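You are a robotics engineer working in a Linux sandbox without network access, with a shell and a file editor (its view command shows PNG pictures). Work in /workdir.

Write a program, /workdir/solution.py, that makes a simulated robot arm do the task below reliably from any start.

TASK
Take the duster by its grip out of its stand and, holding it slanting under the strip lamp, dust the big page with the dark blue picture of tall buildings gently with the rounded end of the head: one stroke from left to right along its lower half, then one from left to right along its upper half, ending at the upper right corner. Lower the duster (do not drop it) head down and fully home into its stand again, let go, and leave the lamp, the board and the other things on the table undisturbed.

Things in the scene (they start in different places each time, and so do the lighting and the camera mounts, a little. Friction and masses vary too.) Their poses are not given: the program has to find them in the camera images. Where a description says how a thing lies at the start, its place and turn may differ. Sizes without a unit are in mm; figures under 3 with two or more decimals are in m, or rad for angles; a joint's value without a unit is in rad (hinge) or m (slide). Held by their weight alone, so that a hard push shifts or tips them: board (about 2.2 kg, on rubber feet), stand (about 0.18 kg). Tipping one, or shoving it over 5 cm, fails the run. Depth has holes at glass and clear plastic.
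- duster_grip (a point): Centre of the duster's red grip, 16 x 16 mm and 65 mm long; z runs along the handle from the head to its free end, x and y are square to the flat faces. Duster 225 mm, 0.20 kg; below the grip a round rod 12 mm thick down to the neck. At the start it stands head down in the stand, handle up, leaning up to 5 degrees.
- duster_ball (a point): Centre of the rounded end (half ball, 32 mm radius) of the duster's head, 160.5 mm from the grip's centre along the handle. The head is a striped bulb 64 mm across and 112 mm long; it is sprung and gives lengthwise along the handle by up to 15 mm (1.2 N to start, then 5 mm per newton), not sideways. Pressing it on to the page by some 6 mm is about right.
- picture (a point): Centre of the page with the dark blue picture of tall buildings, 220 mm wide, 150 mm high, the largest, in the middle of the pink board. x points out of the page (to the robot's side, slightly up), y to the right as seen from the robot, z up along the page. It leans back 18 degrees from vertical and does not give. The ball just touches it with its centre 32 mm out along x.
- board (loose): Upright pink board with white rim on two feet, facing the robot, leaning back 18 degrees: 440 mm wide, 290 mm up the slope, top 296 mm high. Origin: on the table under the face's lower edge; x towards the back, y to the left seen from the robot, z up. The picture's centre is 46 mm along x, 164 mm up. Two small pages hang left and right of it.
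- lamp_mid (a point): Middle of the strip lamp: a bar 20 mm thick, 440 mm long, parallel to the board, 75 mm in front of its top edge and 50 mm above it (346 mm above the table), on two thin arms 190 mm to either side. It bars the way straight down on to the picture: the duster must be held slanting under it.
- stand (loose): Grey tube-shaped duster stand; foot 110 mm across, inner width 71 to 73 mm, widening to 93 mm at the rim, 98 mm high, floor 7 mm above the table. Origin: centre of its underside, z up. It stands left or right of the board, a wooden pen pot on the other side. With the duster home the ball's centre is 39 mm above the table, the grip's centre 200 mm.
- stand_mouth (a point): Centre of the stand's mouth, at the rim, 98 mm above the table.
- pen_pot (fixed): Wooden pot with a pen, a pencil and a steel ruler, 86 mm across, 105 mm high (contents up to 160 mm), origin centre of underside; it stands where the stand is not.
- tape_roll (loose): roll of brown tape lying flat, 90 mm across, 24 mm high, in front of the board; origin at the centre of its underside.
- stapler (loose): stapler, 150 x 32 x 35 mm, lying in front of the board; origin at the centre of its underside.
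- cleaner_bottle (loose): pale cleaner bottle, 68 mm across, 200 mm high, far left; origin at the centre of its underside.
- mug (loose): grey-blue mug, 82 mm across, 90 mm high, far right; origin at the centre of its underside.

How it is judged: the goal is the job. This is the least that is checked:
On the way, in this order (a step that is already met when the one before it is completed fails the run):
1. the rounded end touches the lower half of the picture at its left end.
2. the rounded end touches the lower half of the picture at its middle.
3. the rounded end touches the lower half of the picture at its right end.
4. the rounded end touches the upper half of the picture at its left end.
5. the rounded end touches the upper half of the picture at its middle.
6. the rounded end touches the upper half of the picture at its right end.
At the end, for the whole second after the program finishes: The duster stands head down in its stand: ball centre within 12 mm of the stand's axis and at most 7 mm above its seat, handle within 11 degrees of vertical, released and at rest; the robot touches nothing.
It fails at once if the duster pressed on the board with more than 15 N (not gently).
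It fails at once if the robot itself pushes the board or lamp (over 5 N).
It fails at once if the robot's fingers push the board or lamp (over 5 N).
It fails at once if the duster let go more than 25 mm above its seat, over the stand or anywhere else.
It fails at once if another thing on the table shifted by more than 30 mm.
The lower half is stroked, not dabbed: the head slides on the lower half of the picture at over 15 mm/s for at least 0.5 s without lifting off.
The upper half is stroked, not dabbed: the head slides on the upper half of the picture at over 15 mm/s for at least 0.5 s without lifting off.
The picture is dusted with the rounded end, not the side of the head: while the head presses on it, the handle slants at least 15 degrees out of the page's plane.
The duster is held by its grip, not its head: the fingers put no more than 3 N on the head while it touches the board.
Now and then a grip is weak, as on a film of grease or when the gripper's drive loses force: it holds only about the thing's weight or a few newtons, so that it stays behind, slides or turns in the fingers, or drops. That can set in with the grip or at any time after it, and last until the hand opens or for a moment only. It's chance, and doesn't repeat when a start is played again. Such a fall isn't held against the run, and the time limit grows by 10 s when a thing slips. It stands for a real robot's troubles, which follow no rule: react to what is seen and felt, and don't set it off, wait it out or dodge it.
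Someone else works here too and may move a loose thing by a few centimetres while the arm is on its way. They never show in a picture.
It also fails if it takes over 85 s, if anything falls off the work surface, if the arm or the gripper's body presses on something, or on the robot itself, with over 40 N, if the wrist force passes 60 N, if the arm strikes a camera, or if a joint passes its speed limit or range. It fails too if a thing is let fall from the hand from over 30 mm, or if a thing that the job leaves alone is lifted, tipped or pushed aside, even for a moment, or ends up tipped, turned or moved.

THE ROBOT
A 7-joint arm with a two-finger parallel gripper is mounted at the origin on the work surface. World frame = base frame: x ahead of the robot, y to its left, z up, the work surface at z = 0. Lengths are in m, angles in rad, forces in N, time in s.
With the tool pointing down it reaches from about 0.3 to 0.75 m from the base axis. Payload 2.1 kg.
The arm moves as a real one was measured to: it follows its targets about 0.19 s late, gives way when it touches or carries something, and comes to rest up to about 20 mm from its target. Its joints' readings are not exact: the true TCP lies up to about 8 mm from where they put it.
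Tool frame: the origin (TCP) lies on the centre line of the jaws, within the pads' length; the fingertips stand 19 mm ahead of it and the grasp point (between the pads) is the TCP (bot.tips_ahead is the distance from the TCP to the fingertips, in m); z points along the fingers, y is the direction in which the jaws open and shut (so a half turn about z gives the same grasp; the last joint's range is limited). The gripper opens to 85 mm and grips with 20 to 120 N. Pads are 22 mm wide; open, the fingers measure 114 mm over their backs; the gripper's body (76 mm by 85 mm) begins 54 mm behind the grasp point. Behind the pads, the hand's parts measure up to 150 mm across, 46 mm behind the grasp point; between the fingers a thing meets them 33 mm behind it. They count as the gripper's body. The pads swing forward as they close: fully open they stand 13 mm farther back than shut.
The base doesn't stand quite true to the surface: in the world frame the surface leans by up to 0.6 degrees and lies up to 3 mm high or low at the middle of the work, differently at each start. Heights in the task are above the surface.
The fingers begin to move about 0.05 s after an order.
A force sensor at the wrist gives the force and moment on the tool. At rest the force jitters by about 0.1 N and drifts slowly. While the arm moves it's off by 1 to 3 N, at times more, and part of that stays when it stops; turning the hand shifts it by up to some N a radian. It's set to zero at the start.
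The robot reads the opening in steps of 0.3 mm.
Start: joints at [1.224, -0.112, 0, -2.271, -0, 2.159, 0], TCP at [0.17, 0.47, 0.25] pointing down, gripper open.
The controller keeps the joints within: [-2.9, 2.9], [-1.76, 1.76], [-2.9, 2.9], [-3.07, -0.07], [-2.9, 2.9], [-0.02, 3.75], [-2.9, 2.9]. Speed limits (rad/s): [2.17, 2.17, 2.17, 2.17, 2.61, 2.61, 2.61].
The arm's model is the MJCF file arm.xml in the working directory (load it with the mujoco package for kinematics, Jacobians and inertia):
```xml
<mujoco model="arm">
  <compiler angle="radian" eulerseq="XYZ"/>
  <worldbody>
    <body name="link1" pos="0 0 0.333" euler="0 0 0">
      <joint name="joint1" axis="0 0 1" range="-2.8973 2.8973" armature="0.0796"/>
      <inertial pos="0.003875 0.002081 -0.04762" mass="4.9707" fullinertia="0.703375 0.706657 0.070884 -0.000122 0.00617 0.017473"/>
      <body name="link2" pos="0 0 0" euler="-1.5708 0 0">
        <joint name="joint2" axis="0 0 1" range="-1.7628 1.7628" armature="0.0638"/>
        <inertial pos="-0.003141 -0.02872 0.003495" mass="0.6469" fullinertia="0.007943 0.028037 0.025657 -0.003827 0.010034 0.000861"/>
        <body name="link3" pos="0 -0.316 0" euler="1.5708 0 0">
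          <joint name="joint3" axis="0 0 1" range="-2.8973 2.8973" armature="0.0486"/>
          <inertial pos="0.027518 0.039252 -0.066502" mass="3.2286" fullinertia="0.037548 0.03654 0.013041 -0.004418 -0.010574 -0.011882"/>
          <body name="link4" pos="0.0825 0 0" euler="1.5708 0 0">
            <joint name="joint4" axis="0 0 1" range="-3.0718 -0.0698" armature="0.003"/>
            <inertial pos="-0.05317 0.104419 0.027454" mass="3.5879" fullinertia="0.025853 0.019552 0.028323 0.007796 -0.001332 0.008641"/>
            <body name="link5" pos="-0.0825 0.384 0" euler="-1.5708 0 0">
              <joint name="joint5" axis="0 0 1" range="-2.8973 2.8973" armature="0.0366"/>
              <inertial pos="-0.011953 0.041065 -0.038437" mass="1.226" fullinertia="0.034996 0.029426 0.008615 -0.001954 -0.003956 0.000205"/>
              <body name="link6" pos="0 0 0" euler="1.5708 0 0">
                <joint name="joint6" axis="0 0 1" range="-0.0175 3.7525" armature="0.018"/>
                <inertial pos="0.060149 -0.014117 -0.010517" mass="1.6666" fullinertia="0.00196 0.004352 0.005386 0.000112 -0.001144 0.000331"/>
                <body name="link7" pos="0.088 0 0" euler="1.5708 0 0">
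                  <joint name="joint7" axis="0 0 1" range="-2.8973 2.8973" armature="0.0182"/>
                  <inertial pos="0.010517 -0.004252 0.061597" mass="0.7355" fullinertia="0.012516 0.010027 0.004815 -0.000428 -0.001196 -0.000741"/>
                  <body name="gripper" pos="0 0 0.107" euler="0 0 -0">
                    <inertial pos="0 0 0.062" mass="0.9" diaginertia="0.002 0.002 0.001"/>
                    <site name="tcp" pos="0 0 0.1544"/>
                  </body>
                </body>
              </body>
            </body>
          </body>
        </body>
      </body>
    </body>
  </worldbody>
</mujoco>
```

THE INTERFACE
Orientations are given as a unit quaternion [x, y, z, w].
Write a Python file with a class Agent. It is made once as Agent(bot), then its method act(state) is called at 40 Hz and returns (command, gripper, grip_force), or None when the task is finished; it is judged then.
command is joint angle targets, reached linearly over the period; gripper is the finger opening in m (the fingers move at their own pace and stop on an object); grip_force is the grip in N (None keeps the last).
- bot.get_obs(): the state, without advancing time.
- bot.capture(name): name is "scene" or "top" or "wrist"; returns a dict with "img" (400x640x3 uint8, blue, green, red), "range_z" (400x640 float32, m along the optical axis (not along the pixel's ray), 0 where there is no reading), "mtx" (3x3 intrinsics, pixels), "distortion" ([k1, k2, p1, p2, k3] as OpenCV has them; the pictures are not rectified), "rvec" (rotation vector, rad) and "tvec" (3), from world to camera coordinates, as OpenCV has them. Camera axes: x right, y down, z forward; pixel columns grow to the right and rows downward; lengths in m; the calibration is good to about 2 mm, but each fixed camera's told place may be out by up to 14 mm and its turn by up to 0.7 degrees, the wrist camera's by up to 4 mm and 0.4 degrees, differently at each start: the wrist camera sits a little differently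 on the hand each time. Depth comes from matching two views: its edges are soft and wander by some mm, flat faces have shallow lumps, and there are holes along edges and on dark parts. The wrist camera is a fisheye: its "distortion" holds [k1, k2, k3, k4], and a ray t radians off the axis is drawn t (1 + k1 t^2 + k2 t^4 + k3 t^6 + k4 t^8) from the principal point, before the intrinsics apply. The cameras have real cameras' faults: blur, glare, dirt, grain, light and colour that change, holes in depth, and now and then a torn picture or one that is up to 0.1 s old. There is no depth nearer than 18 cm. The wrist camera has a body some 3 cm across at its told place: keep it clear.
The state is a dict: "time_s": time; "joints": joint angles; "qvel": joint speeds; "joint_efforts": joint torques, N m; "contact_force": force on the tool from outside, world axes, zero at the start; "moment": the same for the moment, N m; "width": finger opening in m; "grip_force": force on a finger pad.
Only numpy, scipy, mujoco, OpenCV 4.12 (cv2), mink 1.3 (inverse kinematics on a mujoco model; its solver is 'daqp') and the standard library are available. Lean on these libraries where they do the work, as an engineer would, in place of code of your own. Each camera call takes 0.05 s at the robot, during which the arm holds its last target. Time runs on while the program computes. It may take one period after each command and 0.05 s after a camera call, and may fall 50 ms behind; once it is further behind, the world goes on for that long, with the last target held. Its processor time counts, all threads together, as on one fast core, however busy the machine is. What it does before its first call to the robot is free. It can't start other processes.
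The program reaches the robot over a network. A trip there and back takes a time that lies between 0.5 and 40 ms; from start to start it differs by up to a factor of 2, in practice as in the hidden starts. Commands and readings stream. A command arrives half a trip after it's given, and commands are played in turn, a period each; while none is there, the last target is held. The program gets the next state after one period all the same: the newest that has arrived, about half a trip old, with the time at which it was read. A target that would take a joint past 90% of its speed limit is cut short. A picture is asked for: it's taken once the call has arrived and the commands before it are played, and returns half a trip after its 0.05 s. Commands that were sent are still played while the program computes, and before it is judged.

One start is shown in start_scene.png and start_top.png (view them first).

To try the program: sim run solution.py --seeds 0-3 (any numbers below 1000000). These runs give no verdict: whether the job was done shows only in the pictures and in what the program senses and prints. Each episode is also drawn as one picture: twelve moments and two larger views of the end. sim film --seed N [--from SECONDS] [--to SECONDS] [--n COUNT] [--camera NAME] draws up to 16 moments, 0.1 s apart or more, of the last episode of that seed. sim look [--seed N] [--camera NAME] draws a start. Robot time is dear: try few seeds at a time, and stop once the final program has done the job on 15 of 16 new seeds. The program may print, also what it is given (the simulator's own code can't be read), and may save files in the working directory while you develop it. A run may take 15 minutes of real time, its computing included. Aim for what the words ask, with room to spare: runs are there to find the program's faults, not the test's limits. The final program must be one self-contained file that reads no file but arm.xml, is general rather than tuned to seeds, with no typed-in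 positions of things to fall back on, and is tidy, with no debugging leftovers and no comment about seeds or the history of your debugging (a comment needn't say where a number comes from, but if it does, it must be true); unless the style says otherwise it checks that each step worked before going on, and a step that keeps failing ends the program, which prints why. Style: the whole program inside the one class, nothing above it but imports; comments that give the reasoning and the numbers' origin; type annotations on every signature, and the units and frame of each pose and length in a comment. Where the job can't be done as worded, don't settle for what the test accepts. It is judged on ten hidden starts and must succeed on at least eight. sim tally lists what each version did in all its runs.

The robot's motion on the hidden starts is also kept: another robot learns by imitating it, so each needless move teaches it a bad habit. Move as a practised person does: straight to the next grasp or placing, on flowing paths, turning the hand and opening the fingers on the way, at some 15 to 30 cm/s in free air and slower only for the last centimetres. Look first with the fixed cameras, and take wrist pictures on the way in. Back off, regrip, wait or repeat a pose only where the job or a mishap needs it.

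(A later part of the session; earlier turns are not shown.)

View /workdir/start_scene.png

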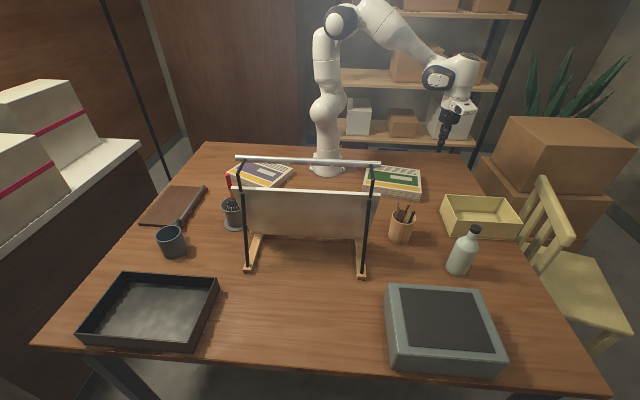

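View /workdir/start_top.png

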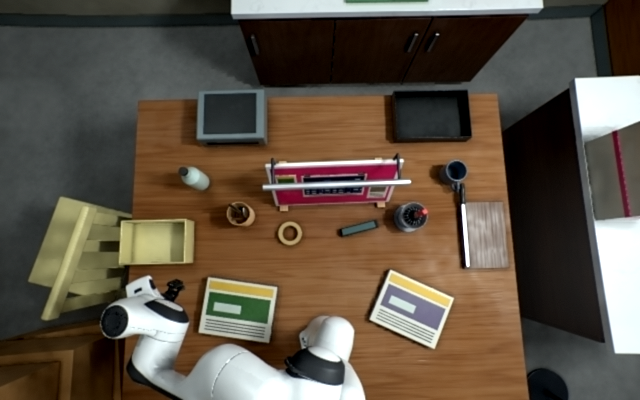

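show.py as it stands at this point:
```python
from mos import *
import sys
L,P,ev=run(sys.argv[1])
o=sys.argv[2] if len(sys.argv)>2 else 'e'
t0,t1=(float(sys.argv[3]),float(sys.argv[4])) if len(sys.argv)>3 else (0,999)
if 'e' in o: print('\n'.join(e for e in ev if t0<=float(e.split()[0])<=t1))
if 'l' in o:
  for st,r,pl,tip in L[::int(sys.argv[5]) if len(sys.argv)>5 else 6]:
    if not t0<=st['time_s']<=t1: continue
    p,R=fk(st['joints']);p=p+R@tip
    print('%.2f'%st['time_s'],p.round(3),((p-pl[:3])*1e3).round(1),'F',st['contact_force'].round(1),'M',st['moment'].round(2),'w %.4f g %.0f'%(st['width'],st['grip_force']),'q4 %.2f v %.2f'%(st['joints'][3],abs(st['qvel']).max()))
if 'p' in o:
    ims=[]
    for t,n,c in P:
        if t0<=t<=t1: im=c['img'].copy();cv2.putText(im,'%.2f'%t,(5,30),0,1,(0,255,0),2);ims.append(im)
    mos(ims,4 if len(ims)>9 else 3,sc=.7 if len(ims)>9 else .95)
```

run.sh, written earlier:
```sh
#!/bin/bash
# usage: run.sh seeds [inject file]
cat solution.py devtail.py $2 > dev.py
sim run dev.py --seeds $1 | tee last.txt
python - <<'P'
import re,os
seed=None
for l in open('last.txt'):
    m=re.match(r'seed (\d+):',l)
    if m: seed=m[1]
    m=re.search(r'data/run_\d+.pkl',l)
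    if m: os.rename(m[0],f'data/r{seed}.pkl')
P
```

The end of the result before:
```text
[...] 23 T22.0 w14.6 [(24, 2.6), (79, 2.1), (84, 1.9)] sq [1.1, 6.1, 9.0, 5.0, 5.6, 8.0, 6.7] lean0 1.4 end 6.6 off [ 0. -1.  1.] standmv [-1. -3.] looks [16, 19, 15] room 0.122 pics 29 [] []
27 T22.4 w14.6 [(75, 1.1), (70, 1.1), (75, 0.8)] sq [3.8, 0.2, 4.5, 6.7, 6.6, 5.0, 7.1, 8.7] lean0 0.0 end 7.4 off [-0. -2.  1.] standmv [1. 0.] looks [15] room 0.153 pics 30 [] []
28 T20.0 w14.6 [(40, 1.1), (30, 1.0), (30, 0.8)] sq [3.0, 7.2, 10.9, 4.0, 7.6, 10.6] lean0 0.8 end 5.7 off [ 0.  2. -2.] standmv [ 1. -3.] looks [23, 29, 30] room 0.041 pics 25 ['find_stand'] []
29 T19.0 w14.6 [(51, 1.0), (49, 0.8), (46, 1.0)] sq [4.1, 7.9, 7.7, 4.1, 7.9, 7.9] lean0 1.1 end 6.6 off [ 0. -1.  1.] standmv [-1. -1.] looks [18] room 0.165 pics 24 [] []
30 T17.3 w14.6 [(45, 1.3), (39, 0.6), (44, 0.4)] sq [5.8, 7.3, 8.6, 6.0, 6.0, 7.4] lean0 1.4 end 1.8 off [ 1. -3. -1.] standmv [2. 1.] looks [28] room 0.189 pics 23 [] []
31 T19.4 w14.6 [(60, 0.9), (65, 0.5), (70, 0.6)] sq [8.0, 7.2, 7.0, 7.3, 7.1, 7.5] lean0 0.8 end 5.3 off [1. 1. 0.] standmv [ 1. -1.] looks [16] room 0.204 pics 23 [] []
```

```bash
cd /workdir; python show.py 28 e | grep -v check_held | cut -c1-140; python show.py 28 l 14 20 4 | cut -c1-140;  python show.py 23 l 9.4 14 5 | cut -c1-100
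```

```text
0.15 _find_page [0.5375 0.07   0.1668] [-0.9508  0.0906  0.2964]
0.15 _find_grip [ 0.5295 -0.2712  0.1928]
0.15 == _take
0.15 _move [ 0.2864 -0.1067  0.3267  0.      0.0011 -0.0402] room 0.150
0.15 _move [ 0.5295 -0.2712  0.3465  0.      0.     -0.0502] room 0.058
0.15 _move [ 0.5295 -0.2712  0.2715  0.      0.     -0.0502] room 0.053
3.58 _find_stand [ 0.5319 -0.2936  0.004 ]
3.58 _find_standing Duster(ball=array([ 0.5332, -0.2939,  0.045 ]), axis=array([-0.0106,  0.0025,  0.9999]))
3.58 _find_page None None
3.58 _find_flat (array([0.7676, 0.6409, 0.0065]), np.float64(1.148959151494829))
3.58 _look_again 0.02291466878376939
3.84 _find_stand [ 0.5341 -0.2961  0.0054]
3.84 _find_standing Duster(ball=array([ 0.5319, -0.2945,  0.0445]), axis=array([-0.0106,  0.0034,  0.9999]))
3.84 _find_flat (array([0.8677, 0.4971, 0.0076]), np.float64(1.025187290148462))
3.84 _look_again 0.001369537554718708
3.84 _move [ 0.5301 -0.2939  0.214   0.0022 -0.011  -0.5443] room 0.041
4.22 _find_stand [ 0.5313 -0.2934  0.0032]
4.22 _find_standing Duster(ball=array([ 0.532 , -0.2928,  0.0442]), axis=array([-0.0073,  0.0038,  1.    ]))
4.22 _find_flat (array([0.8679, 0.4968, 0.0044]), np.float64(0.7849618384261815))
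4.22 _look_again 0.0019149244086406956
4.22 == _close
5.37 _move [ 0.532  -0.2928  0.1752  0.0002 -0.0082 -0.5478] room 0.072
5.85 == _stroke
5.85 _move [ 0.3534 -0.1892  0.1748  0.0002 -0.0945 -0.4383] room 0.084
5.85 _move [ 0.495   0.1437  0.1734  0.     -0.4397  0.    ] room 0.022
6.68 _find_page [0.529  0.0569 0.1435] [-0.9603  0.102   0.2596]
6.68 _look_again 0.029131285248779327
7.49 _find_page [0.5424 0.0565 0.1712] [-0.9516  0.0882  0.2943]
7.49 _look_again 0.03042007232772295
7.84 _find_page [0.5453 0.053  0.1732] [-0.9519  0.0886  0.2934]
7.84 _look_again 0.004312949110790404
8.12 _find_page [0.5466 0.0475 0.173 ] [-0.9525  0.0897  0.2909]
8.12 _look_again 0.006561963674188327
8.12 _move [ 0.5177  0.1484  0.1362  0.     -0.4397  0.    ] room -0.005
8.12 _move [ 0.5021 -0.0446  0.1419  0.     -0.4397  0.    ] room -0.006
8.12 _move [ 0.4882 -0.0433  0.1723  0.     -0.4397  0.    ] room 0.017
8.53 _find_page [0.5498 0.049  0.1754] [-0.953   0.0905  0.2893]
8.53 _look_again 0.0036654781835441714
9.44 _find_page [0.549  0.0491 0.174 ] [-0.9531  0.0886  0.2893]
10.19 _find_page [0.5472 0.049  0.1734] [-0.9531  0.0889  0.2893]
11.07 _find_page [0.545  0.048  0.1721] [-0.9526  0.0897  0.2909]
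11.22 == _stroke
11.22 _move [ 0.4798  0.0542  0.2131  0.     -0.4931  0.    ] room 0.049
11.22 _move [ 0.5262  0.1441  0.2522  0.     -0.5464  0.    ] room 0.024
11.78 _find_page [0.5438 0.047  0.1683] [-0.9521  0.0907  0.2922]
11.78 _look_again 0.011816978452086468
12.06 _find_page [0.5477 0.0481 0.1744] [-0.9523  0.0919  0.291 ]
12.06 _look_again 0.006310241082519341
12.06 _move [ 0.5425  0.1486  0.2121  0.     -0.5464  0.    ] room -0.006
12.06 _move [ 0.5291 -0.0469  0.2276  0.     -0.5464  0.    ] room -0.006
12.06 _move [ 0.5122 -0.0455  0.2565  0.     -0.5464  0.    ] room 0.018
12.46 _find_page [0.5501 0.0474 0.1758] [-0.9532  0.0918  0.2881]
12.46 _look_again 0.002766591119666686
13.39 _find_page [0.5492 0.047  0.1737] [-0.9532  0.0914  0.2882]
14.15 _find_page [0.5476 0.0468 0.1727] [-0.9526  0.0921  0.29  ]
15.03 _find_page [0.5458 0.0449 0.1728] [-0.9519  0.0928  0.2921]
15.20 == _put_back
15.20 _move [ 0.3592 -0.2289  0.2022 -0.01   -0.1349 -0.0007] room 0.109
15.20 _move [ 0.535  -0.2952  0.188  -0.0125 -0.032  -0.0008] room 0.055
15.20 _move [ 0.535  -0.2952  0.141  -0.0125 -0.032  -0.0008] room 0.047
16.95 _find_stand None
16.95 _look_again None
17.21 _find_stand [ 0.53   -0.2951  0.0049]
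17.21 _look_again 0.0038831685528759536
17.47 _find_stand [ 0.5308 -0.2956  0.0036]
17.47 _look_again 0.0018585879044212114
17.47 _move [ 0.5328 -0.2955  0.0525 -0.0039 -0.015  -0.0021] room 0.052
17.47 _move [ 0.5328 -0.2955  0.0385 -0.0039 -0.015  -0.0021] room 0.052
18.02 _find_stand [ 0.5306 -0.2946  0.0044]
18.02 _look_again 0.0015345744089296997
19.12 == _let_go
19.27 _move [ 0.5295 -0.2924  0.2836 -0.     -0.0142 -0.0027] room 0.052
19.94 == _locate
20.04 _find_stand [ 0.532  -0.2965  0.0069]
20.04 _find_standing Duster(ball=array([ 0.532 , -0.2945,  0.0442]), axis=array([-0.0136,  0.0989,  0.995 ]))
14.04 [0.538 0.061 0.218] [-1.1  2.2 -0.3] F [-4.7  1.7  0.2] M [0.61 2.9  0.58] w 0.0146 g 98 q4 -2.70 v 0.16
14.22 [0.537 0.043 0.22 ] [-1.   0.7  0.1] F [-4.8  2.2 -0.8] M [0.58 2.94 0.51] w 0.0146 g 98 q4 -2.71 v 0.14
14.32 [0.537 0.035 0.221] [-0.9  1.3  0. ] F [-4.7  2.2 -0.6] M [0.66 2.95 0.56] w 0.0146 g 98 q4 -2.71 v 0.14
14.43 [0.536 0.026 0.222] [-0.8  2.   0.1] F [-5.8  1.7 -0.1] M [0.69 2.95 0.54] w 0.0146 g 98 q4 -2.71 v 0.15
14.53 [0.536 0.018 0.223] [-0.6  2.   0. ] F [-5.8  2.1 -1. ] M [0.72 2.95 0.52] w 0.0146 g 98 q4 -2.71 v 0.16
14.62 [0.535 0.008 0.224] [-0.5  1.6  0.1] F [-6.   2.1 -0.4] M [0.74 2.97 0.5 ] w 0.0146 g 99 q4 -2.71 v 0.16
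14.72 [ 0.535 -0.001  0.224] [-0.3  1.1  0.1] F [-6.4  1.9 -0.1] M [0.76 2.99 0.49] w 0.0146 g 99 q4 -2.71 v 0.16
14.82 [ 0.534 -0.01   0.225] [-0.2  1.  -0.1] F [-5.9  1.8 -0.8] M [0.79 2.99 0.47] w 0.0146 g 99 q4 -2.71 v 0.15
14.93 [ 0.534 -0.019  0.225] [-0.1  1.  -0.4] F [-6.5  2.3 -0.4] M [0.83 3.01 0.47] w 0.0146 g 99 q4 -2.71 v 0.15
15.10 [ 0.532 -0.036  0.226] [-0.2 -0.  -1.4] F [-5.8  1.8  1.3] M [0.81 3.02 0.39] w 0.0146 g 99 q4 -2.71 v 0.14
15.20 [ 0.531 -0.044  0.226] [-0.4 -0.7 -2.6] F [-5.2  2.2 -1.1] M [0.75 2.85 0.34] w 0.0146 g 99 q4 -2.71 v 0.11
15.30 [ 0.526 -0.048  0.232] [-1.5 -0.8 -2.9] F [-2.9  1.3 -2.2] M [0.46 2.23 0.16] w 0.0146 g 98 q4 -2.70 v 0.33
15.40 [ 0.522 -0.049  0.243] [-0.9 -1.9 -0.3] F [-0.1  0.  -1.7] M [ 0.13  1.34 -0.01] w 0.0146 g 98 q4 -2.69 v 0.29
15.50 [ 0.518 -0.051  0.255] [ 1.2 -3.   3.7] F [-0.   1.6 -0.6] M [0.25 1.23 0.09] w 0.0146 g 98 q4 -2.68 v 0.35
15.60 [ 0.509 -0.058  0.259] [ 1.6 -3.3  4.2] F [-0.3  1.3  0.6] M [0.34 1.2  0.13] w 0.0146 g 98 q4 -2.67 v 0.51
15.70 [ 0.494 -0.075  0.253] [ 0.4 -4.2  1.9] F [-0.1  1.1 -0.8] M [0.34 1.21 0.08] w 0.0146 g 98 q4 -2.65 v 0.61
15.80 [ 0.475 -0.097  0.245] [-0.9 -5.4 -0.8] F [-0.5  1.3 -2.1] M [ 0.23  1.18 -0.01] w 0.0146 g 98 q4 -2.64 v 0.57
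15.90 [ 0.457 -0.117  0.237] [-1.  -5.4 -2.1] F [ 1.1  0.7 -2.7] M [ 0.27  1.02 -0.  ] w 0.0146 g 98 q4 -2.61 v 0.52
16.00 [ 0.44  -0.137  0.23 ] [-0.3 -4.4 -1.9] F [-0.5  0.6 -3.7] M [0.32 0.89 0.  ] w 0.0146 g 98 q4 -2.59 v 0.49
16.10 [ 0.423 -0.157  0.225] [ 0.2 -3.5 -1. ] F [-0.1  0.8 -1.3] M [0.34 0.76 0.02] w 0.0146 g 98 q4 -2.56 v 0.46
16.20 [ 0.406 -0.177  0.219] [ 0.3 -2.9 -0.1] F [-1.1  0.6 -2. ] M [0.34 0.65 0.02] w 0.0146 g 98 q4 -2.53 v 0.45
16.30 [ 0.388 -0.198  0.213] [ 0.  -2.7  0.3] F [ 1.6  0.1 -1.6] M [0.31 0.54 0.  ] w 0.0146 g 98 q4 -2.50 v 0.48
16.40 [ 0.374 -0.218  0.207] [-0.9 -2.7  0.4] F [-2.3 -0.6 -1.3] M [ 0.17  0.8  -0.06] w 0.0146 g 98 q4 -2.46 v 0.60
16.50 [ 0.375 -0.234  0.203] [-1.6 -3.5  0.8] F [-1.7 -0.4 -2.8] M [ 0.08  0.83 -0.07] w 0.0146 g 98 q4 -2.41 v 0.89
16.60 [ 0.395 -0.245  0.201] [-0.  -2.2  1.8] F [-2.  -0.8 -0.6] M [ 0.15  0.54 -0.03] w 0.0146 g 98 q4 -2.33 v 1.08
16.70 [ 0.425 -0.253  0.2  ] [ 3.5 -0.7  3.1] F [-1.5  0.2 -3.6] M [0.23 0.2  0.  ] w 0.0146 g 98 q4 -2.23 v 1.09
16.80 [ 0.452 -0.262  0.199] [ 5.3 -0.4  3.5] F [ 0.8  0.5 -1.4] M [0.19 0.2  0.01] w 0.0146 g 98 q4 -2.13 v 1.05
16.98 [ 0.495 -0.281  0.194] [17.9 -7.7  1.3] F [-1.   0.3 -1.7] M [ 0.1   0.21 -0.01] w 0.0146 g 98 q4 -1.93 v 1.13
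17.07 [ 0.516 -0.29   0.19 ] [13.1 -7.1 -0.4] F [-0.1 -0.4 -2.2] M [ 0.   -0.01 -0.  ] w 0.0146 g 98 q4 -1.83 v 0.85
17.26 [ 0.535 -0.298  0.181] [ 2.5 -3.4 -1. ] F [ 1.7  0.2 -2. ] M [-0.01 -0.1   0.  ] w 0.0146 g 98 q4 -1.74 v 0.14
17.36 [ 0.534 -0.297  0.177] [-0.7 -1.6  3.1] F [ 0.9 -0.3 -0.3] M [ 0.09  0.12 -0.01] w 0.0146 g 98 q4 -1.74 v 0.16
17.54 [ 0.532 -0.295  0.16 ] [-1.4 -0.5  2.2] F [-0.3 -0.2 -2.6] M [ 0.12  0.13 -0.01] w 0.0146 g 98 q4 -1.78 v 0.13
17.64 [ 0.53  -0.295  0.15 ] [-2.3 -0.6 -0.1] F [ 0.2 -0.7 -2.3] M [ 0.04  0.11 -0.01] w 0.0146 g 98 q4 -1.79 v 0.10
17.74 [ 0.529 -0.296  0.143] [-2.4 -0.7 -1.4] F [-0.1  0.  -2.9] M [ 0.03  0.09 -0.02] w 0.0146 g 98 q4 -1.80 v 0.14
17.84 [ 0.531 -0.295  0.141] [-1.7 -0.1 -1. ] F [-0.3 -0.1 -2.1] M [ 0.07  0.12 -0.01] w 0.0146 g 98 q4 -1.80 v 0.05
17.94 [ 0.532 -0.295  0.14 ] [-0.6  0.1  5.5] F [ 0.4 -0.3 -0.2] M [0.05 0.08 0.  ] w 0.0146 g 98 q4 -1.80 v 0.09
18.12 [ 0.532 -0.295  0.126] [-0.4  0.2  1.5] F [ 0.   0.6 -1. ] M [0.05 0.08 0.  ] w 0.0146 g 98 q4 -1.83 v 0.24
18.22 [ 0.532 -0.295  0.113] [-1.   0.3 -0.1] F [-0.2  1.  -1.5] M [0.06 0.11 0.  ] w 0.0146 g 98 q4 -1.85 v 0.31
18.32 [ 0.532 -0.295  0.099] [-1.2 -0.3 -1.6] F [ 0.1 -0.2 -1.1] M [ 0.05  0.11 -0.  ] w 0.0146 g 98 q4 -1.87 v 0.29
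18.42 [ 0.531 -0.295  0.087] [-1.1 -1.  -1.8] F [-0.3 -0.2 -2.3] M [ 0.06  0.11 -0.01] w 0.0146 g 98 q4 -1.89 v 0.27
18.52 [ 0.532 -0.295  0.076] [-0.9 -1.3 -1.1] F [-0.2  0.1 -0.9] M [ 0.04  0.11 -0.01] w 0.0146 g 98 q4 -1.91 v 0.26
18.62 [ 0.532 -0.295  0.065] [-0.6 -1.2 -0.2] F [ 0.4  0.6 -2.2] M [ 0.05  0.1  -0.01] w 0.0146 g 98 q4 -1.92 v 0.25
18.72 [ 0.532 -0.295  0.056] [-0.4 -1.   0.1] F [ 0.3  0.5 -1.8] M [ 0.04  0.1  -0.01] w 0.0146 g 98 q4 -1.93 v 0.18
18.82 [ 0.532 -0.295  0.05 ] [-0.4 -0.9  0.3] F [-0.6  0.2 -2.4] M [ 0.05  0.11 -0.  ] w 0.0146 g 98 q4 -1.94 v 0.11
18.92 [ 0.532 -0.295  0.046] [-0.3 -1.   0.9] F [-0.3 -0.5 -2. ] M [ 0.05  0.11 -0.01] w 0.0146 g 98 q4 -1.95 v 0.08
19.02 [ 0.533 -0.295  0.043] [-0.  -1.2  1.7] F [-0.4  0.2  0.2] M [ 0.18  0.26 -0.01] w 0.0146 g 98 q4 -1.95 v 0.03
19.12 [ 0.533 -0.295  0.043] [ 0.1 -1.2  3.5] F [-0.7  0.1  1.1] M [ 0.17  0.36 -0.02] w 0.0146 g 98 q4 -1.95 v 0.01
19.22 [ 0.533 -0.295  0.043] [ 0.1 -1.2  4. ] F [-0.3  0.  -0.1] M [ 0.05  0.07 -0.02] w 0.0171 g 0 q4 -1.95 v 0.01
19.32 [ 0.53  -0.293  0.212] [-0.  -0.4  3.7] F [-0.3  0.1  0.3] M [ 0.05  0.11 -0.01] w 0.0317 g 0 q4 -1.95 v 0.01
19.42 [ 0.53  -0.293  0.211] [-0.2 -0.3  2.6] F [-0.2 -0.2 -0.4] M [ 0.06  0.1  -0.01] w 0.0467 g 0 q4 -1.95 v 0.01
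19.52 [ 0.531 -0.293  0.212] [ 0.1 -0.4  0.6] F [-0.5 -0.3 -1.5] M [0.06 0.13 0.  ] w 0.0578 g 0 q4 -1.95 v 0.03
19.62 [ 0.531 -0.294  0.219] [ 1.1 -0.9 -2.6] F [-0.5  0.4 -2.4] M [ 0.05  0.11 -0.01] w 0.0578 g 0 q4 -1.94 v 0.26
19.72 [ 0.532 -0.294  0.235] [ 1.7 -1.2 -3.5] F [-0.7  0.1 -1.4] M [ 0.05  0.09 -0.01] w 0.0578 g 0 q4 -1.92 v 0.44
19.82 [ 0.532 -0.294  0.255] [ 1.8 -1.3 -1.6] F [-0.1  0.7 -0.9] M [ 0.04  0.09 -0.  ] w 0.0578 g 0 q4 -1.89 v 0.46
19.92 [ 0.531 -0.294  0.273] [ 1.4 -1.   0.5] F [ 0.2 -0.1 -0.2] M [ 0.05  0.1  -0.01] w 0.0578 g 0 q4 -1.87 v 0.36
9.52 [0.575 0.045 0.151] [-0.8 -0.3 -2. ] F [-0.7 -0.1 -1.8] M [-0.03  1.46  0.05] w 0.0146 g 97 q4 
9.64 [0.578 0.042 0.144] [-0.6  1.6 -3.7] F [-3.8  1.3 -1.6] M [0.6  2.64 0.48] w 0.0146 g 98 q4 -2.
9.77 [0.578 0.035 0.145] [ 0.   4.9 -2.4] F [-4.4  2.2 -0.5] M [0.67 3.   0.52] w 0.0146 g 98 q4 -2.
10.08 [ 0.58  -0.001  0.151] [ 4.2 -0.3  2.3] F [ 0.3  0.1 -2.1] M [0.09 1.35 0.05] w 0.0146 g 99 q4
10.21 [ 0.58  -0.013  0.151] [ 4.1 -2.7  3.3] F [ 0.5 -0.9 -0.6] M [ 0.01  1.28 -0.03] w 0.0146 g 99
10.43 [ 0.568 -0.018  0.147] [ 2.1 -0.9 -2.2] F [ 0.4  0.8 -2.8] M [ 0.04  1.38 -0.02] w 0.0146 g 10
10.55 [ 0.555 -0.015  0.152] [-0.4 -9.2 -5.9] F [-0.8 -1.5 -2.1] M [-0.09  1.59 -0.09] w 0.0146 g 10
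10.77 [0.56  0.013 0.167] [-2.4 -3.8  0.5] F [-1.3 -0.3 -2.6] M [-0.09  1.41 -0.05] w 0.0146 g 100 q
10.89 [0.569 0.04  0.176] [-1.6 -3.  -0.1] F [ 0.4  0.4 -2.3] M [0.04 1.37 0.08] w 0.0146 g 100 q4 -
11.12 [0.577 0.064 0.182] [-0.1  2.3  0.3] F [-0.4 -0.1 -1.4] M [-0.03  1.35  0.08] w 0.0146 g 100 q
11.24 [0.579 0.064 0.178] [-1.6  1.4  2.2] F [-1.   0.5  0.3] M [-0.08  1.42  0.03] w 0.0146 g 100 q
11.37 [0.585 0.063 0.168] [-1.2 -0.2  1.7] F [-0.3  0.5 -1.9] M [-0.14  1.44 -0.  ] w 0.0146 g 100 q
11.49 [0.592 0.062 0.156] [-1.2 -1.3 -1. ] F [ 0.2 -0.6 -1.5] M [-0.15  1.45 -0.01] w 0.0146 g 100 q
11.62 [0.597 0.061 0.147] [-0.6 -0.4 -2.8] F [-3.   0.4 -0.9] M [0.32 2.25 0.35] w 0.0146 g 100 q4 -
11.74 [0.599 0.058 0.144] [-0.3  4.  -2.5] F [-4.2  1.6  0.1] M [0.58 2.78 0.56] w 0.0146 g 100 q4 -
11.87 [0.599 0.05  0.146] [ 0.5  6.9 -0.8] F [-3.9  1.6  0.3] M [0.58 2.83 0.54] w 0.0146 g 100 q4 -
12.09 [0.598 0.026 0.147] [0.9 3.4 0.2] F [-5.1  1.4 -0.4] M [0.5  2.8  0.41] w 0.0146 g 100 q4 -2.7
12.22 [0.597 0.015 0.148] [1.  3.5 0.1] F [-5.4  1.   0.5] M [0.62 2.8  0.47] w 0.0146 g 100 q4 -2.7
12.34 [0.597 0.004 0.147] [ 1.4  3.6 -0.1] F [-5.   0.8  0.2] M [0.69 2.87 0.47] w 0.0146 g 100 q4 -
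12.47 [ 0.596 -0.008  0.147] [ 1.6  3.3 -0.4] F [-5.1  1.4  0.6] M [0.72 2.86 0.46] w 0.0146 g 100 q
12.59 [ 0.595 -0.02   0.147] [ 1.4  2.6 -0.6] F [-4.8  1.2  0.1] M [0.73 2.87 0.43] w 0.0146 g 100 q
12.81 [ 0.594 -0.041  0.148] [ 1.3  1.  -0.7] F [-5.   0.9  0.2] M [0.74 2.9  0.37] w 0.0146 g 100 q
12.93 [ 0.593 -0.051  0.148] [ 1.3  1.6 -1. ] F [-5.4  1.4  0.5] M [0.8  2.86 0.38] w 0.0146 g 100 q
13.06 [ 0.591 -0.062  0.148] [ 0.4  2.  -1.7] F [-4.8  1.8 -1. ] M [0.77 2.7  0.33] w 0.0146 g 100 q
13.18 [ 0.588 -0.074  0.149] [-0.6  1.3 -0.9] F [-4.6  1.2 -0.3] M [0.75 2.69 0.28] w 0.0146 g 100 q
13.31 [ 0.587 -0.086  0.15 ] [-1.2  0.5 -0.8] F [-4.3  1.2  0.3] M [0.72 2.58 0.25] w 0.0146 g 100 q
13.43 [ 0.586 -0.097  0.15 ] [-1.9  0.2 -0.6] F [-4.4  1.5 -0.7] M [0.75 2.6  0.23] w 0.0146 g 100 q
13.65 [ 0.584 -0.116  0.152] [-1.8  0.4  0.8] F [-4.   0.5 -1.7] M [0.81 2.61 0.18] w 0.0146 g 100 q
13.78 [ 0.583 -0.127  0.153] [-1.3 -1.2 -0.5] F [-3.3  0.1 -1.2] M [0.63 2.35 0.09] w 0.0146 g 100 q
13.90 [ 0.578 -0.131  0.157] [-1.8 -2.3 -2.4] F [ 0.1 -1.4 -1.9] M [ 0.31  1.5  -0.05] w 0.0146 g 10
```

```bash
cd /workdir && wc -l solution.py && sed -n 1,420p solution.py
```

```bash
cd /workdir && sed -n 420,800p solution.py
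```

```bash
cd /workdir && sed -n 800,1200p solution.py; cat run.sh ed.py; sim tally
```

```text
1200 solution.py
from collections import deque
from collections.abc import Callable, Generator
from typing import Any, NamedTuple

import cv2
import mink
import mujoco
import numpy as np
from scipy import ndimage
from scipy.optimize import least_squares
from scipy.spatial import KDTree
from scipy.spatial.transform import Rotation


class Agent:
    """Takes the duster from its stand, strokes the picture twice and puts the duster back.

    The job is one generator, `_job`; each `yield` in it lets one control period pass.

    Units are m, rad, s and N. Frames:
      world    the robot's base.
      tool     at the TCP, z along the fingers, y across the jaws; the camera sits on the -x side.
      page     at the picture's centre, x out of the page, y to the right, z up along it.
      duster   at the ball's centre, z along the handle to the grip.
    A "pose" is six numbers: the world position of the steered point (the TCP, or the ball while
    the duster is held), the tool's tilt from straight down (a level rotation vector, 2 numbers)
    and its roll. Tilt and roll count from the vertical plane through the base and that point, so
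    the hand swings along with the arm and the wrist's joints stay near their middles.
    """

    Steps = Generator[None, None, Any]

    class Slipped(Exception):
        """The duster has moved in the fingers or left them."""

    class GiveUp(Exception):
        """A step keeps failing; the message says which."""

    class View(NamedTuple):
        """One picture with its depth."""
        image: np.ndarray   # blue, green, red
        rays: np.ndarray    # per pixel, camera frame, z = 1
        points: np.ndarray  # per pixel, world, m; NaN without depth
        eye: np.ndarray     # the camera's place, world, m
        turn: np.ndarray    # camera axes to world axes

    class Duster(NamedTuple):
        """Where the duster is, in the world or the tool frame."""
        ball: np.ndarray    # the ball's centre, m
        axis: np.ndarray    # unit vector from the ball to the grip

    class Page(NamedTuple):
        """The page frame."""
        centre: np.ndarray  # world, m
        axes: np.ndarray    # page axes to world axes

    # Sizes from the task's description, m.
    BALL_RADIUS = 0.032
    GRIP_ALONG = 0.1605           # ball centre to grip centre
    GRIP_HALF = (0.008, 0.008, 0.0325)
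    SEAT_HEIGHT = 0.039           # ball centre above the table, duster home
    RIM_HEIGHT = 0.098
    # Boxes as (middle, half sizes) from the picture's centre: the board in the page frame; the lamp
    # with its arms along level axes (to the front, to the right, up).
    BOARD_BOX = ((-0.015, 0, -0.006), (0.015, 0.22, 0.145))
    LAMP_BOX = ((-0.02, 0, 0.182), (0.062, 0.22, 0.01))
    # Measured in wrist pictures, m: the pink face inside its white rim, and the page's thickness.
    PINK_WIDTH = 0.415
    PINK_BELOW_CENTRE = 0.140
    PAGE_PROUD = 0.002
    # Outlines as (radius, height) in m; the task's sizes, filled in from wrist depth pictures.
    DUSTER_OUTLINE = ((0, -0.032), (0.012, -0.0296), (0.0226, -0.0226), (0.0296, -0.012),
                      (0.032, 0), (0.032, 0.036), (0.030, 0.046), (0.0255, 0.057), (0.010, 0.080),
                      (0.006, 0.080), (0.006, 0.128), (0.0088, 0.128), (0.0088, 0.193), (0, 0.193))
    STAND_OUTLINE = ((0, -0.01), (0.055, -0.01), (0.055, 0.007), (0.039, 0.007), (0.039, 0.078),
                     (0.0495, 0.097), (0.0465, 0.099), (0.036, 0.080), (0.036, 0.007), (0, 0.007))
    OUTLINE_CELL = 0.0005         # grid of the distance maps, m
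    OUTLINE_FLOOR = -0.08         # height of their first row, m
    # Balls that cover the hand: x, y, z in the tool frame and radius, m. Fingers,
    # knuckles, body, flange and camera.
    HAND = np.array([(0, 0.025, 0, 0.02), (0, -0.025, 0, 0.02), (0, 0.05, -0.046, 0.024),
                     (0, -0.05, -0.046, 0.024), (0, 0, -0.08, 0.047), (0, 0, -0.13, 0.047),
                     (0, 0, -0.2, 0.055), (-0.071, 0.006, -0.124, 0.025)])
    UP = np.array([0., 0., 1.])

    # The arm's servo, fitted to logged torques: springs and dampers at the joints and at the
    # flange, dry friction (N m), and the delay from a command to its effect in the readings (s).
    JOINT_SPRING = np.diag([40., 30., 50., 25., 35., 25., 10.])
    JOINT_DAMPER = np.diag([4.5, 6., 5., 5., 3., 2., 1.])
    FLANGE_SPRING = np.diag([400.] * 3 + [15.] * 3)
    FLANGE_DAMPER = np.diag([37.] * 3 + [2.] * 3)
    FRICTION = np.array([0.9, 1.0, 0.85, 1.0, 0.8, 0.7, 0.5])
    DELAY = 0.135
    PERIOD = 0.025
    LONGEST_STEP = 0.04           # rad a period; the controller cuts targets short at 0.049
    GAIN = 0.4                    # outer loop; low, because of the delay
    TRIM_RATE = 1.5               # its integral gain, 1/s

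    # Choices.
    CRUISE = 0.28                 # m/s in free air
    RAMP = 0.35                   # s to speed up or slow down
    STROKE_SPEED = 0.09           # m/s on the page
    TURN_SPEED = 1.1              # rad/s, half the joints' limit
    OPENING = 0.058               # m: 21 mm of room each side of the grip, and a slimmer hand
    GRIP_FORCE = 100.0            # N: the slanting duster twists the pads
    PINCH = 4.0                   # N a pad: bears the duster's 2 N, but lets it swing
    HOLD_ALONG = GRIP_ALONG + 0.009  # ball to TCP, m: pads wholly on the grip, palm 9 mm clear
    PRESS = 0.0065                # m along the handle, of the head's 15 mm of give
    STANDOFF = 0.035              # m along the handle between ball and page, off the strokes
    CARRY_HEIGHT = 0.17           # ball centre above the table, m: 4 cm clear of the stand's rim
    # Where each stroke starts and ends: (y, z) in the page frame, m. The page is +-0.11 by
    # +-0.075; the second rises to the corner but stays clear of the clips on the top edge.
    # Then the least slant of the handle from vertical (rad) that leaves 3 cm to the lamp.
    STROKES = (((-0.096, -0.0375), (0.096, -0.0375), np.radians(24)),
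               ((-0.096, 0.0375), (0.098, 0.052), np.radians(31)))
    TRIES = 4

    def __init__(self, bot: Any) -> None:
        self.bot = bot
        self.model = mujoco.MjModel.from_xml_path("arm.xml")
        self.probe = mujoco.MjData(self.model)
        self.arm = mink.Configuration(self.model)
        self.reach = mink.FrameTask("tcp", "site", position_cost=1.0, orientation_cost=0.3)
        # A weak, damped pull keeps the elbow upright without sudden swings at a straight wrist.
        self.posture = mink.PostureTask(self.model, cost=[0, 0, 0.01, 0, 0.003, 0, 0], gain=0.05)
        self.posture.set_target(np.zeros(7))
        self.limits = [mink.ConfigurationLimit(self.model, min_distance_from_limits=0.06)]
        self.duster_map = self._distance_map(self.DUSTER_OUTLINE)
        self.stand_map = self._distance_map(self.STAND_OUTLINE)
        self.rays: dict[str, np.ndarray] = {}

        self.page: Agent.Page | None = None
        self.stand: np.ndarray | None = None      # centre of its underside, world, m
        self.held: Agent.Duster | None = None     # tool frame
        self.gripped: Agent.Duster | None = None  # tool frame, as it was when the grip began
        self.lying: Agent.Duster | None = None    # world, after a drop
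        self.mount = np.zeros(3), np.eye(3)       # the wrist camera's place (m) and axes, tool frame
        self.unseen = 0                           # pictures in a row without the held duster
        self.pressing = False                     # a stroke is under way
        self.strokes_done = 0

        self.state = bot.get_obs()
        self.now = self.state["time_s"]
        self.force = np.zeros(3)                  # wrist force smoothed over 0.12 s, world, N
        self.unloaded = np.zeros(3)               # the same, just before the head last landed
        self.firm_at = self.now                   # when the grip last had its force, s
        self.arm.update(self.state["joints"])
        self.tip = np.zeros(3)                    # the steered point, tool frame, m
        self.origin = self._pose(*self._tool(self.arm.q))
        self.legs: list[tuple[float, float, float, np.ndarray]] = []  # start, time, ramp, change
        self.lead = 0.0
        self.trail = deque([(self.now - self.PERIOD, self.arm.q)], maxlen=16)
        self.rate = np.zeros(7)                   # joint speeds that the plan asks for, rad/s
        self.speed = np.zeros(7)                  # the same, paced
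        self.acceleration = np.zeros(7)
        self.trim = np.zeros(7)
        self.target = self.arm.q
        self.opening = self.state["width"]
        self.steps = self._job()

    def act(self, state: dict[str, Any]) -> tuple[np.ndarray, float, float] | None:
        self.state, self.now = state, state["time_s"]
        self.force = self.force + 0.2 * (state["contact_force"] - self.force)
        if state["grip_force"] > 0.4 * self.GRIP_FORCE:
            self.firm_at = self.now
        try:
            next(self.steps)
        except StopIteration:
            return None
        except self.GiveUp as why:
            print(f"Stopped: {why}")
            return None
        return self._servo(), self.opening, self.GRIP_FORCE

    # ------------------------------------------------------------------ the job

    def _job(self) -> Steps:
        """Take, dust, put back. After a slip the duster is first brought home, from the fingers
        or from the table, and gripped afresh; the stroke that was cut short is done again."""
        self._survey()
        for _ in range(2 * self.TRIES):
            try:
                if self.lying is not None:
                    yield from self._pick_off_table()
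                elif self.held is None:
                    yield from self._take()
                    yield from self._dust()
                if self.held is not None:
                    yield from self._put_back()
            except self.Slipped as sign:
                print(f"Slip at {self.now:.1f} s: {sign}")
                yield from self._take_stock()
            if self.held is None:
                home = yield from self._locate()
                if home and self.strokes_done == len(self.STROKES):
                    return
        raise self.GiveUp("the duster keeps slipping or will not stand home")

    def _survey(self) -> None:
        """Finds board and stand from above, and reads where the camera sits on the resting hand."""
        tcp, axes = self._tool(self.state["joints"])
        view = self._capture("wrist")
        self.mount = axes.T @ (view.eye - tcp), axes.T @ view.turn
        for name in ("top", "top", "scene") * self.TRIES:
            # The scene camera sees only the board's back, but may show a grip that glare hides above.
            view = self._overview(name)
            if name == "top":
                self.page = self._find_page(view, slack=0.03) or self.page
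            grip = None if self.page is None else self._find_grip(view)
            if grip is not None:
                self.stand = grip * (1, 1, 0)
                return
        raise self.GiveUp("the fixed cameras do not show the board and the duster")

    def _take(self) -> Steps:
        """Grips the standing duster from above, fingers along the handle, and lifts it out."""
        aim = self.GRIP_ALONG + 0.072  # ball to TCP, m: at first the tips stay 2 cm above the handle
        duster = self.Duster(self.stand + self.SEAT_HEIGHT * self.UP, self.UP)
        flat, flat_misfit = None, np.inf

        def grasp(along: float) -> np.ndarray:
            """The pose, with the TCP `along` (m) from the ball, that squares the jaws to the grip."""
            first = self._square_to(duster.axis)[0] if flat is None else flat
            first = np.cross(duster.axis, first)
            turns = np.radians(np.arange(0, 360, 15 if flat is None else 90))
            choices = []
            for jaws in Rotation.from_rotvec(turns[:, None] * duster.axis).apply(first):
                jaws /= np.linalg.norm(jaws)
                axes = np.c_[np.cross(duster.axis, jaws), jaws, -duster.axis]
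                choices.append(self._pose(duster.ball + along * duster.axis, axes))
            return self._roomiest(choices)

        def sight(view: Agent.View) -> np.ndarray | None:
            nonlocal duster, flat, flat_misfit
            found = self._find_home(view)
            if found is None:
                return None
            stand, seen = found
            if flat is None:
                # The top camera may be 3 cm out. If the board does not show here, assume the worse:
                # that it is out alike, if that brings it nearer.
                drift = (stand - self.stand) * (1, 1, 0)
                nearer = drift @ (stand - self.page.centre) > 0
                self.page = self._find_page(view) or self.Page(self.page.centre + nearer * drift,
                                                               self.page.axes)
            self.stand, duster = stand, seen
            flat_misfit *= 2  # a later picture is nearer and steadier
            flat, flat_misfit = min((flat, flat_misfit), self._find_flat(view, duster),
                                    key=lambda found: found[1])
            return grasp(aim)

        self.opening = self.OPENING
        gate = grasp(aim)
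        if np.linalg.norm(gate[:3] - self._planned()[:3]) > 0.05:
            # Until the wrist camera has had its look, keep 4.5 cm from the board.
            aside = self.page.axes[:2, 1] * np.sign((gate[:3] - self.page.centre) @ self.page.axes[:, 1])
            gate[:2] += aside * max(0.045 - self._room([gate])[0], 0)
            self._travel(self._raised(gate, 0.075))
            self._move(gate, 0.11)
            yield from self._follow(0.9)
        if not (yield from self._home_in(sight)):
            raise self.GiveUp("the wrist camera does not show the duster in its stand")
        aim = self.HOLD_ALONG
        self._move(grasp(aim), 0.11)
        # One more look, from nearest by: only this shows the grip's flats to a few degrees.
        yield from self._follow(0.9)
        self._look_again(sight, (yield from self._glance()), most=0.008)
        yield from self._close(self.Duster(np.array([0, 0, self.HOLD_ALONG]), -self.UP))
        self.gripped = self.held

        self._move(self._raised(self._planned(), self.CARRY_HEIGHT - self.SEAT_HEIGHT), 0.2)
        yield from self._follow(0.65)
        self._check_held((yield from self._glance()))

    def _close(self, expected: Duster) -> Steps:
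        """Shuts the fingers as the hand arrives. `expected` is the duster in the tool frame."""
        yield from self._follow(0.05)
        self.opening = 0.0
        end = self.now + 1.5
        yield from self._until(lambda: self.now > end or self.state["width"] < 0.009 or (
            self.state["width"] < 0.025 and self.state["grip_force"] > 0.6 * self.GRIP_FORCE))
        self.held = expected
        self._steer(expected.ball)
        if not 0.012 < self.state["width"] < 0.025:
            raise self.Slipped("the fingers did not close on the grip")

    def _dust(self) -> Steps:
        misses = 0
        while self.strokes_done < len(self.STROKES):
            if (yield from self._stroke(*self.STROKES[self.strokes_done])):
                self.strokes_done += 1
            elif (misses := misses + 1) == 3:
                raise self.Slipped("the head does not stay on the picture")

    def _stroke(self, start: tuple[float, float], end: tuple[float, float], least: float) -> Steps:
        """One stroke between two (y, z) spots of the page (m), the hand at least `least` (rad)
        from vertical. True if the head was on the page all along. It lands and lifts along the
        handle, the only way it gives."""
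        # The squarer the handle to the page, the softer the touch; but by the arm's model the elbow
        # nears its limit at 26 degrees with the picture 0.55 m away, and 1 degree later each 1 cm.
        allowed = np.radians(26 + 100 * (np.hypot(*self.page.centre[:2]) - 0.55))
        sag = max(np.arcsin(self.held.axis[0]) - 0.03, 0)  # rad: a duster that has turned hangs lower
        slant = max(min(allowed, np.radians(38)), least + sag)

        def over(spot: tuple[float, float], back: float) -> np.ndarray:
            """The pose with the ball `back` (m) along the handle from touching the spot."""
            ball = self.page.centre + self.page.axes @ (self.BALL_RADIUS, *spot)
            axes = self._axes(np.r_[ball, 0, -slant, 0])
            return np.r_[ball + axes @ (back * self.held.axis + self.tip - self.held.ball),
                         0, -slant, 0]

        def sight(view: Agent.View) -> np.ndarray | None:
            self._check_held(view)
            page = self._find_page(view)
            self.page = page or self.page
            return page and over(*aim)

        aim = start, self.STANDOFF
        self._travel(over(*aim))
        while self._left() > 1.5:
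            yield from self._follow(max(self._left() - 0.7, 1.1))
            self._look_again(sight, (yield from self._glance()))
        yield from self._follow(0.75)
        if not (yield from self._home_in(sight, agree=0.008)):
            raise self.GiveUp("the wrist camera does not show the board")

        deep = self.PRESS + 0.002  # pads and arm yield a little before the head does
        self._move(over(start, -deep), 0.09)
        self._move(over(end, -deep), self.STROKE_SPEED)
        sliding = self.legs[-1][1]
        aim = end, 0.025
        self._move(over(*aim), 0.12)
        lifting = self.legs[-1][1] + self.RAMP
        self.pressing = True
        # The arm's readings err differently in each posture, so the last look is from this one.
        yield from self._follow(lifting + sliding + 0.4)
        self._look_again(sight, (yield from self._glance()))
        yield from self._follow(lifting + sliding + 0.1)
        self.unloaded = self.force
        for share in (0.85, 0.5, 0.1):
            yield from self._follow(lifting + share * sliding - 0.2)
            if not (yield from self._on_course()):
                self._lift_off()
                return False
        yield from self._follow(self.RAMP + 0.1)
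        self.pressing = False
        return True

    def _on_course(self) -> Steps:
        """During a stroke: corrects the pressure, and tells whether the head is on the page and the
        page still in its place."""
        push = (self.force - self.unloaded) @ self.page.axes[:, 0]
        view = yield from self._glance()
        squeeze = self._check_held(view, touching=True)
        if squeeze is not None:
            # Most of the error: one picture shows the head's give to about a millimetre.
            handle = self._axes(self._planned()) @ self.held.axis
            self._shift(np.r_[0.7 * (squeeze - self.PRESS) * handle, 0, 0, 0])

        def moved(page: Agent.Page | None) -> bool:
            """By more than the 14 mm that a stroke has to spare at each end."""
            return page is not None and np.abs((page.centre - self.page.centre) @ page.axes).max() > 0.014

        if moved(self._find_page(view)):
            page = self._find_page((yield from self._glance()))  # the first may have been stale
            if moved(page):
                self.page = page
                return False
        # Friction may hold the head's spring back, but then the wrist feels the page.
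        return (squeeze or 0.0) > 0.001 or push > 2.0

    def _lift_off(self) -> None:
        """Breaks a stroke off."""
        self._halt()
        self.pressing = False
        self._move(self._planned() + np.r_[0.025 * self.page.axes[:, 0], 0, 0, 0], 0.12, ramp=0.25)

    def _put_back(self) -> Steps:
        """Lowers the duster upright into the stand, lets go and checks that it is home."""
        gate = aim = self.RIM_HEIGHT + self.BALL_RADIUS + 0.008  # the ball's height, m

        def upright(height: float) -> np.ndarray:
            """The pose with the duster upright and its ball `height` (m) over the stand's base."""
            ball = self.stand + height * self.UP
            choices = []
            for roll in rolls:
                axes = self._axes(np.r_[ball, 0, 0, roll])
                axes = Rotation.align_vectors(self.UP, axes @ self.held.axis)[0].as_matrix() @ axes
                choices.append(self._pose(ball - axes @ self.held.ball, axes))
            return self._roomiest(choices)

        def sight(view: Agent.View) -> np.ndarray | None:
            self._check_held(view)
            stand = self._find_stand(view, self.stand, self._in_world(view, self.held))
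            if stand is None:
                return None
            self.stand = stand
            return upright(aim)

        self.gripped = None  # from here on, wherever it hangs in the fingers will do
        rolls = np.radians(np.arange(-135, 136, 15))
        inside = self._near(self._planned(), self.stand, 0.02)
        rolls = [(self._planned() if inside else upright(gate))[5]]
        for _ in range(self.TRIES):
            aim = gate
            ball = self._planned()[:3]
            away = not self._near(ball, self.stand, 0.02)
            if away:
                self._travel(upright(self.CARRY_HEIGHT + 0.015))
                self._move(upright(gate), 0.09)
            # After a slip on the way out the head may be in the stand still.
            if away or ball[2] > self.stand[2] + gate:
                yield from self._follow(0.85)
                if not (yield from self._home_in(sight, agree=0.006)):
                    raise self.GiveUp("the wrist camera does not show the stand")
            # Aimed 4 mm into the head's spring, so that the stand bears the duster for certain.
            aim = self.SEAT_HEIGHT - 0.004
            self._move(upright(aim + 0.014), 0.12)
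            self._move(upright(aim), 0.04)
            # The tube leaves 4 mm all round: a last look as the head enters the funnel.
```

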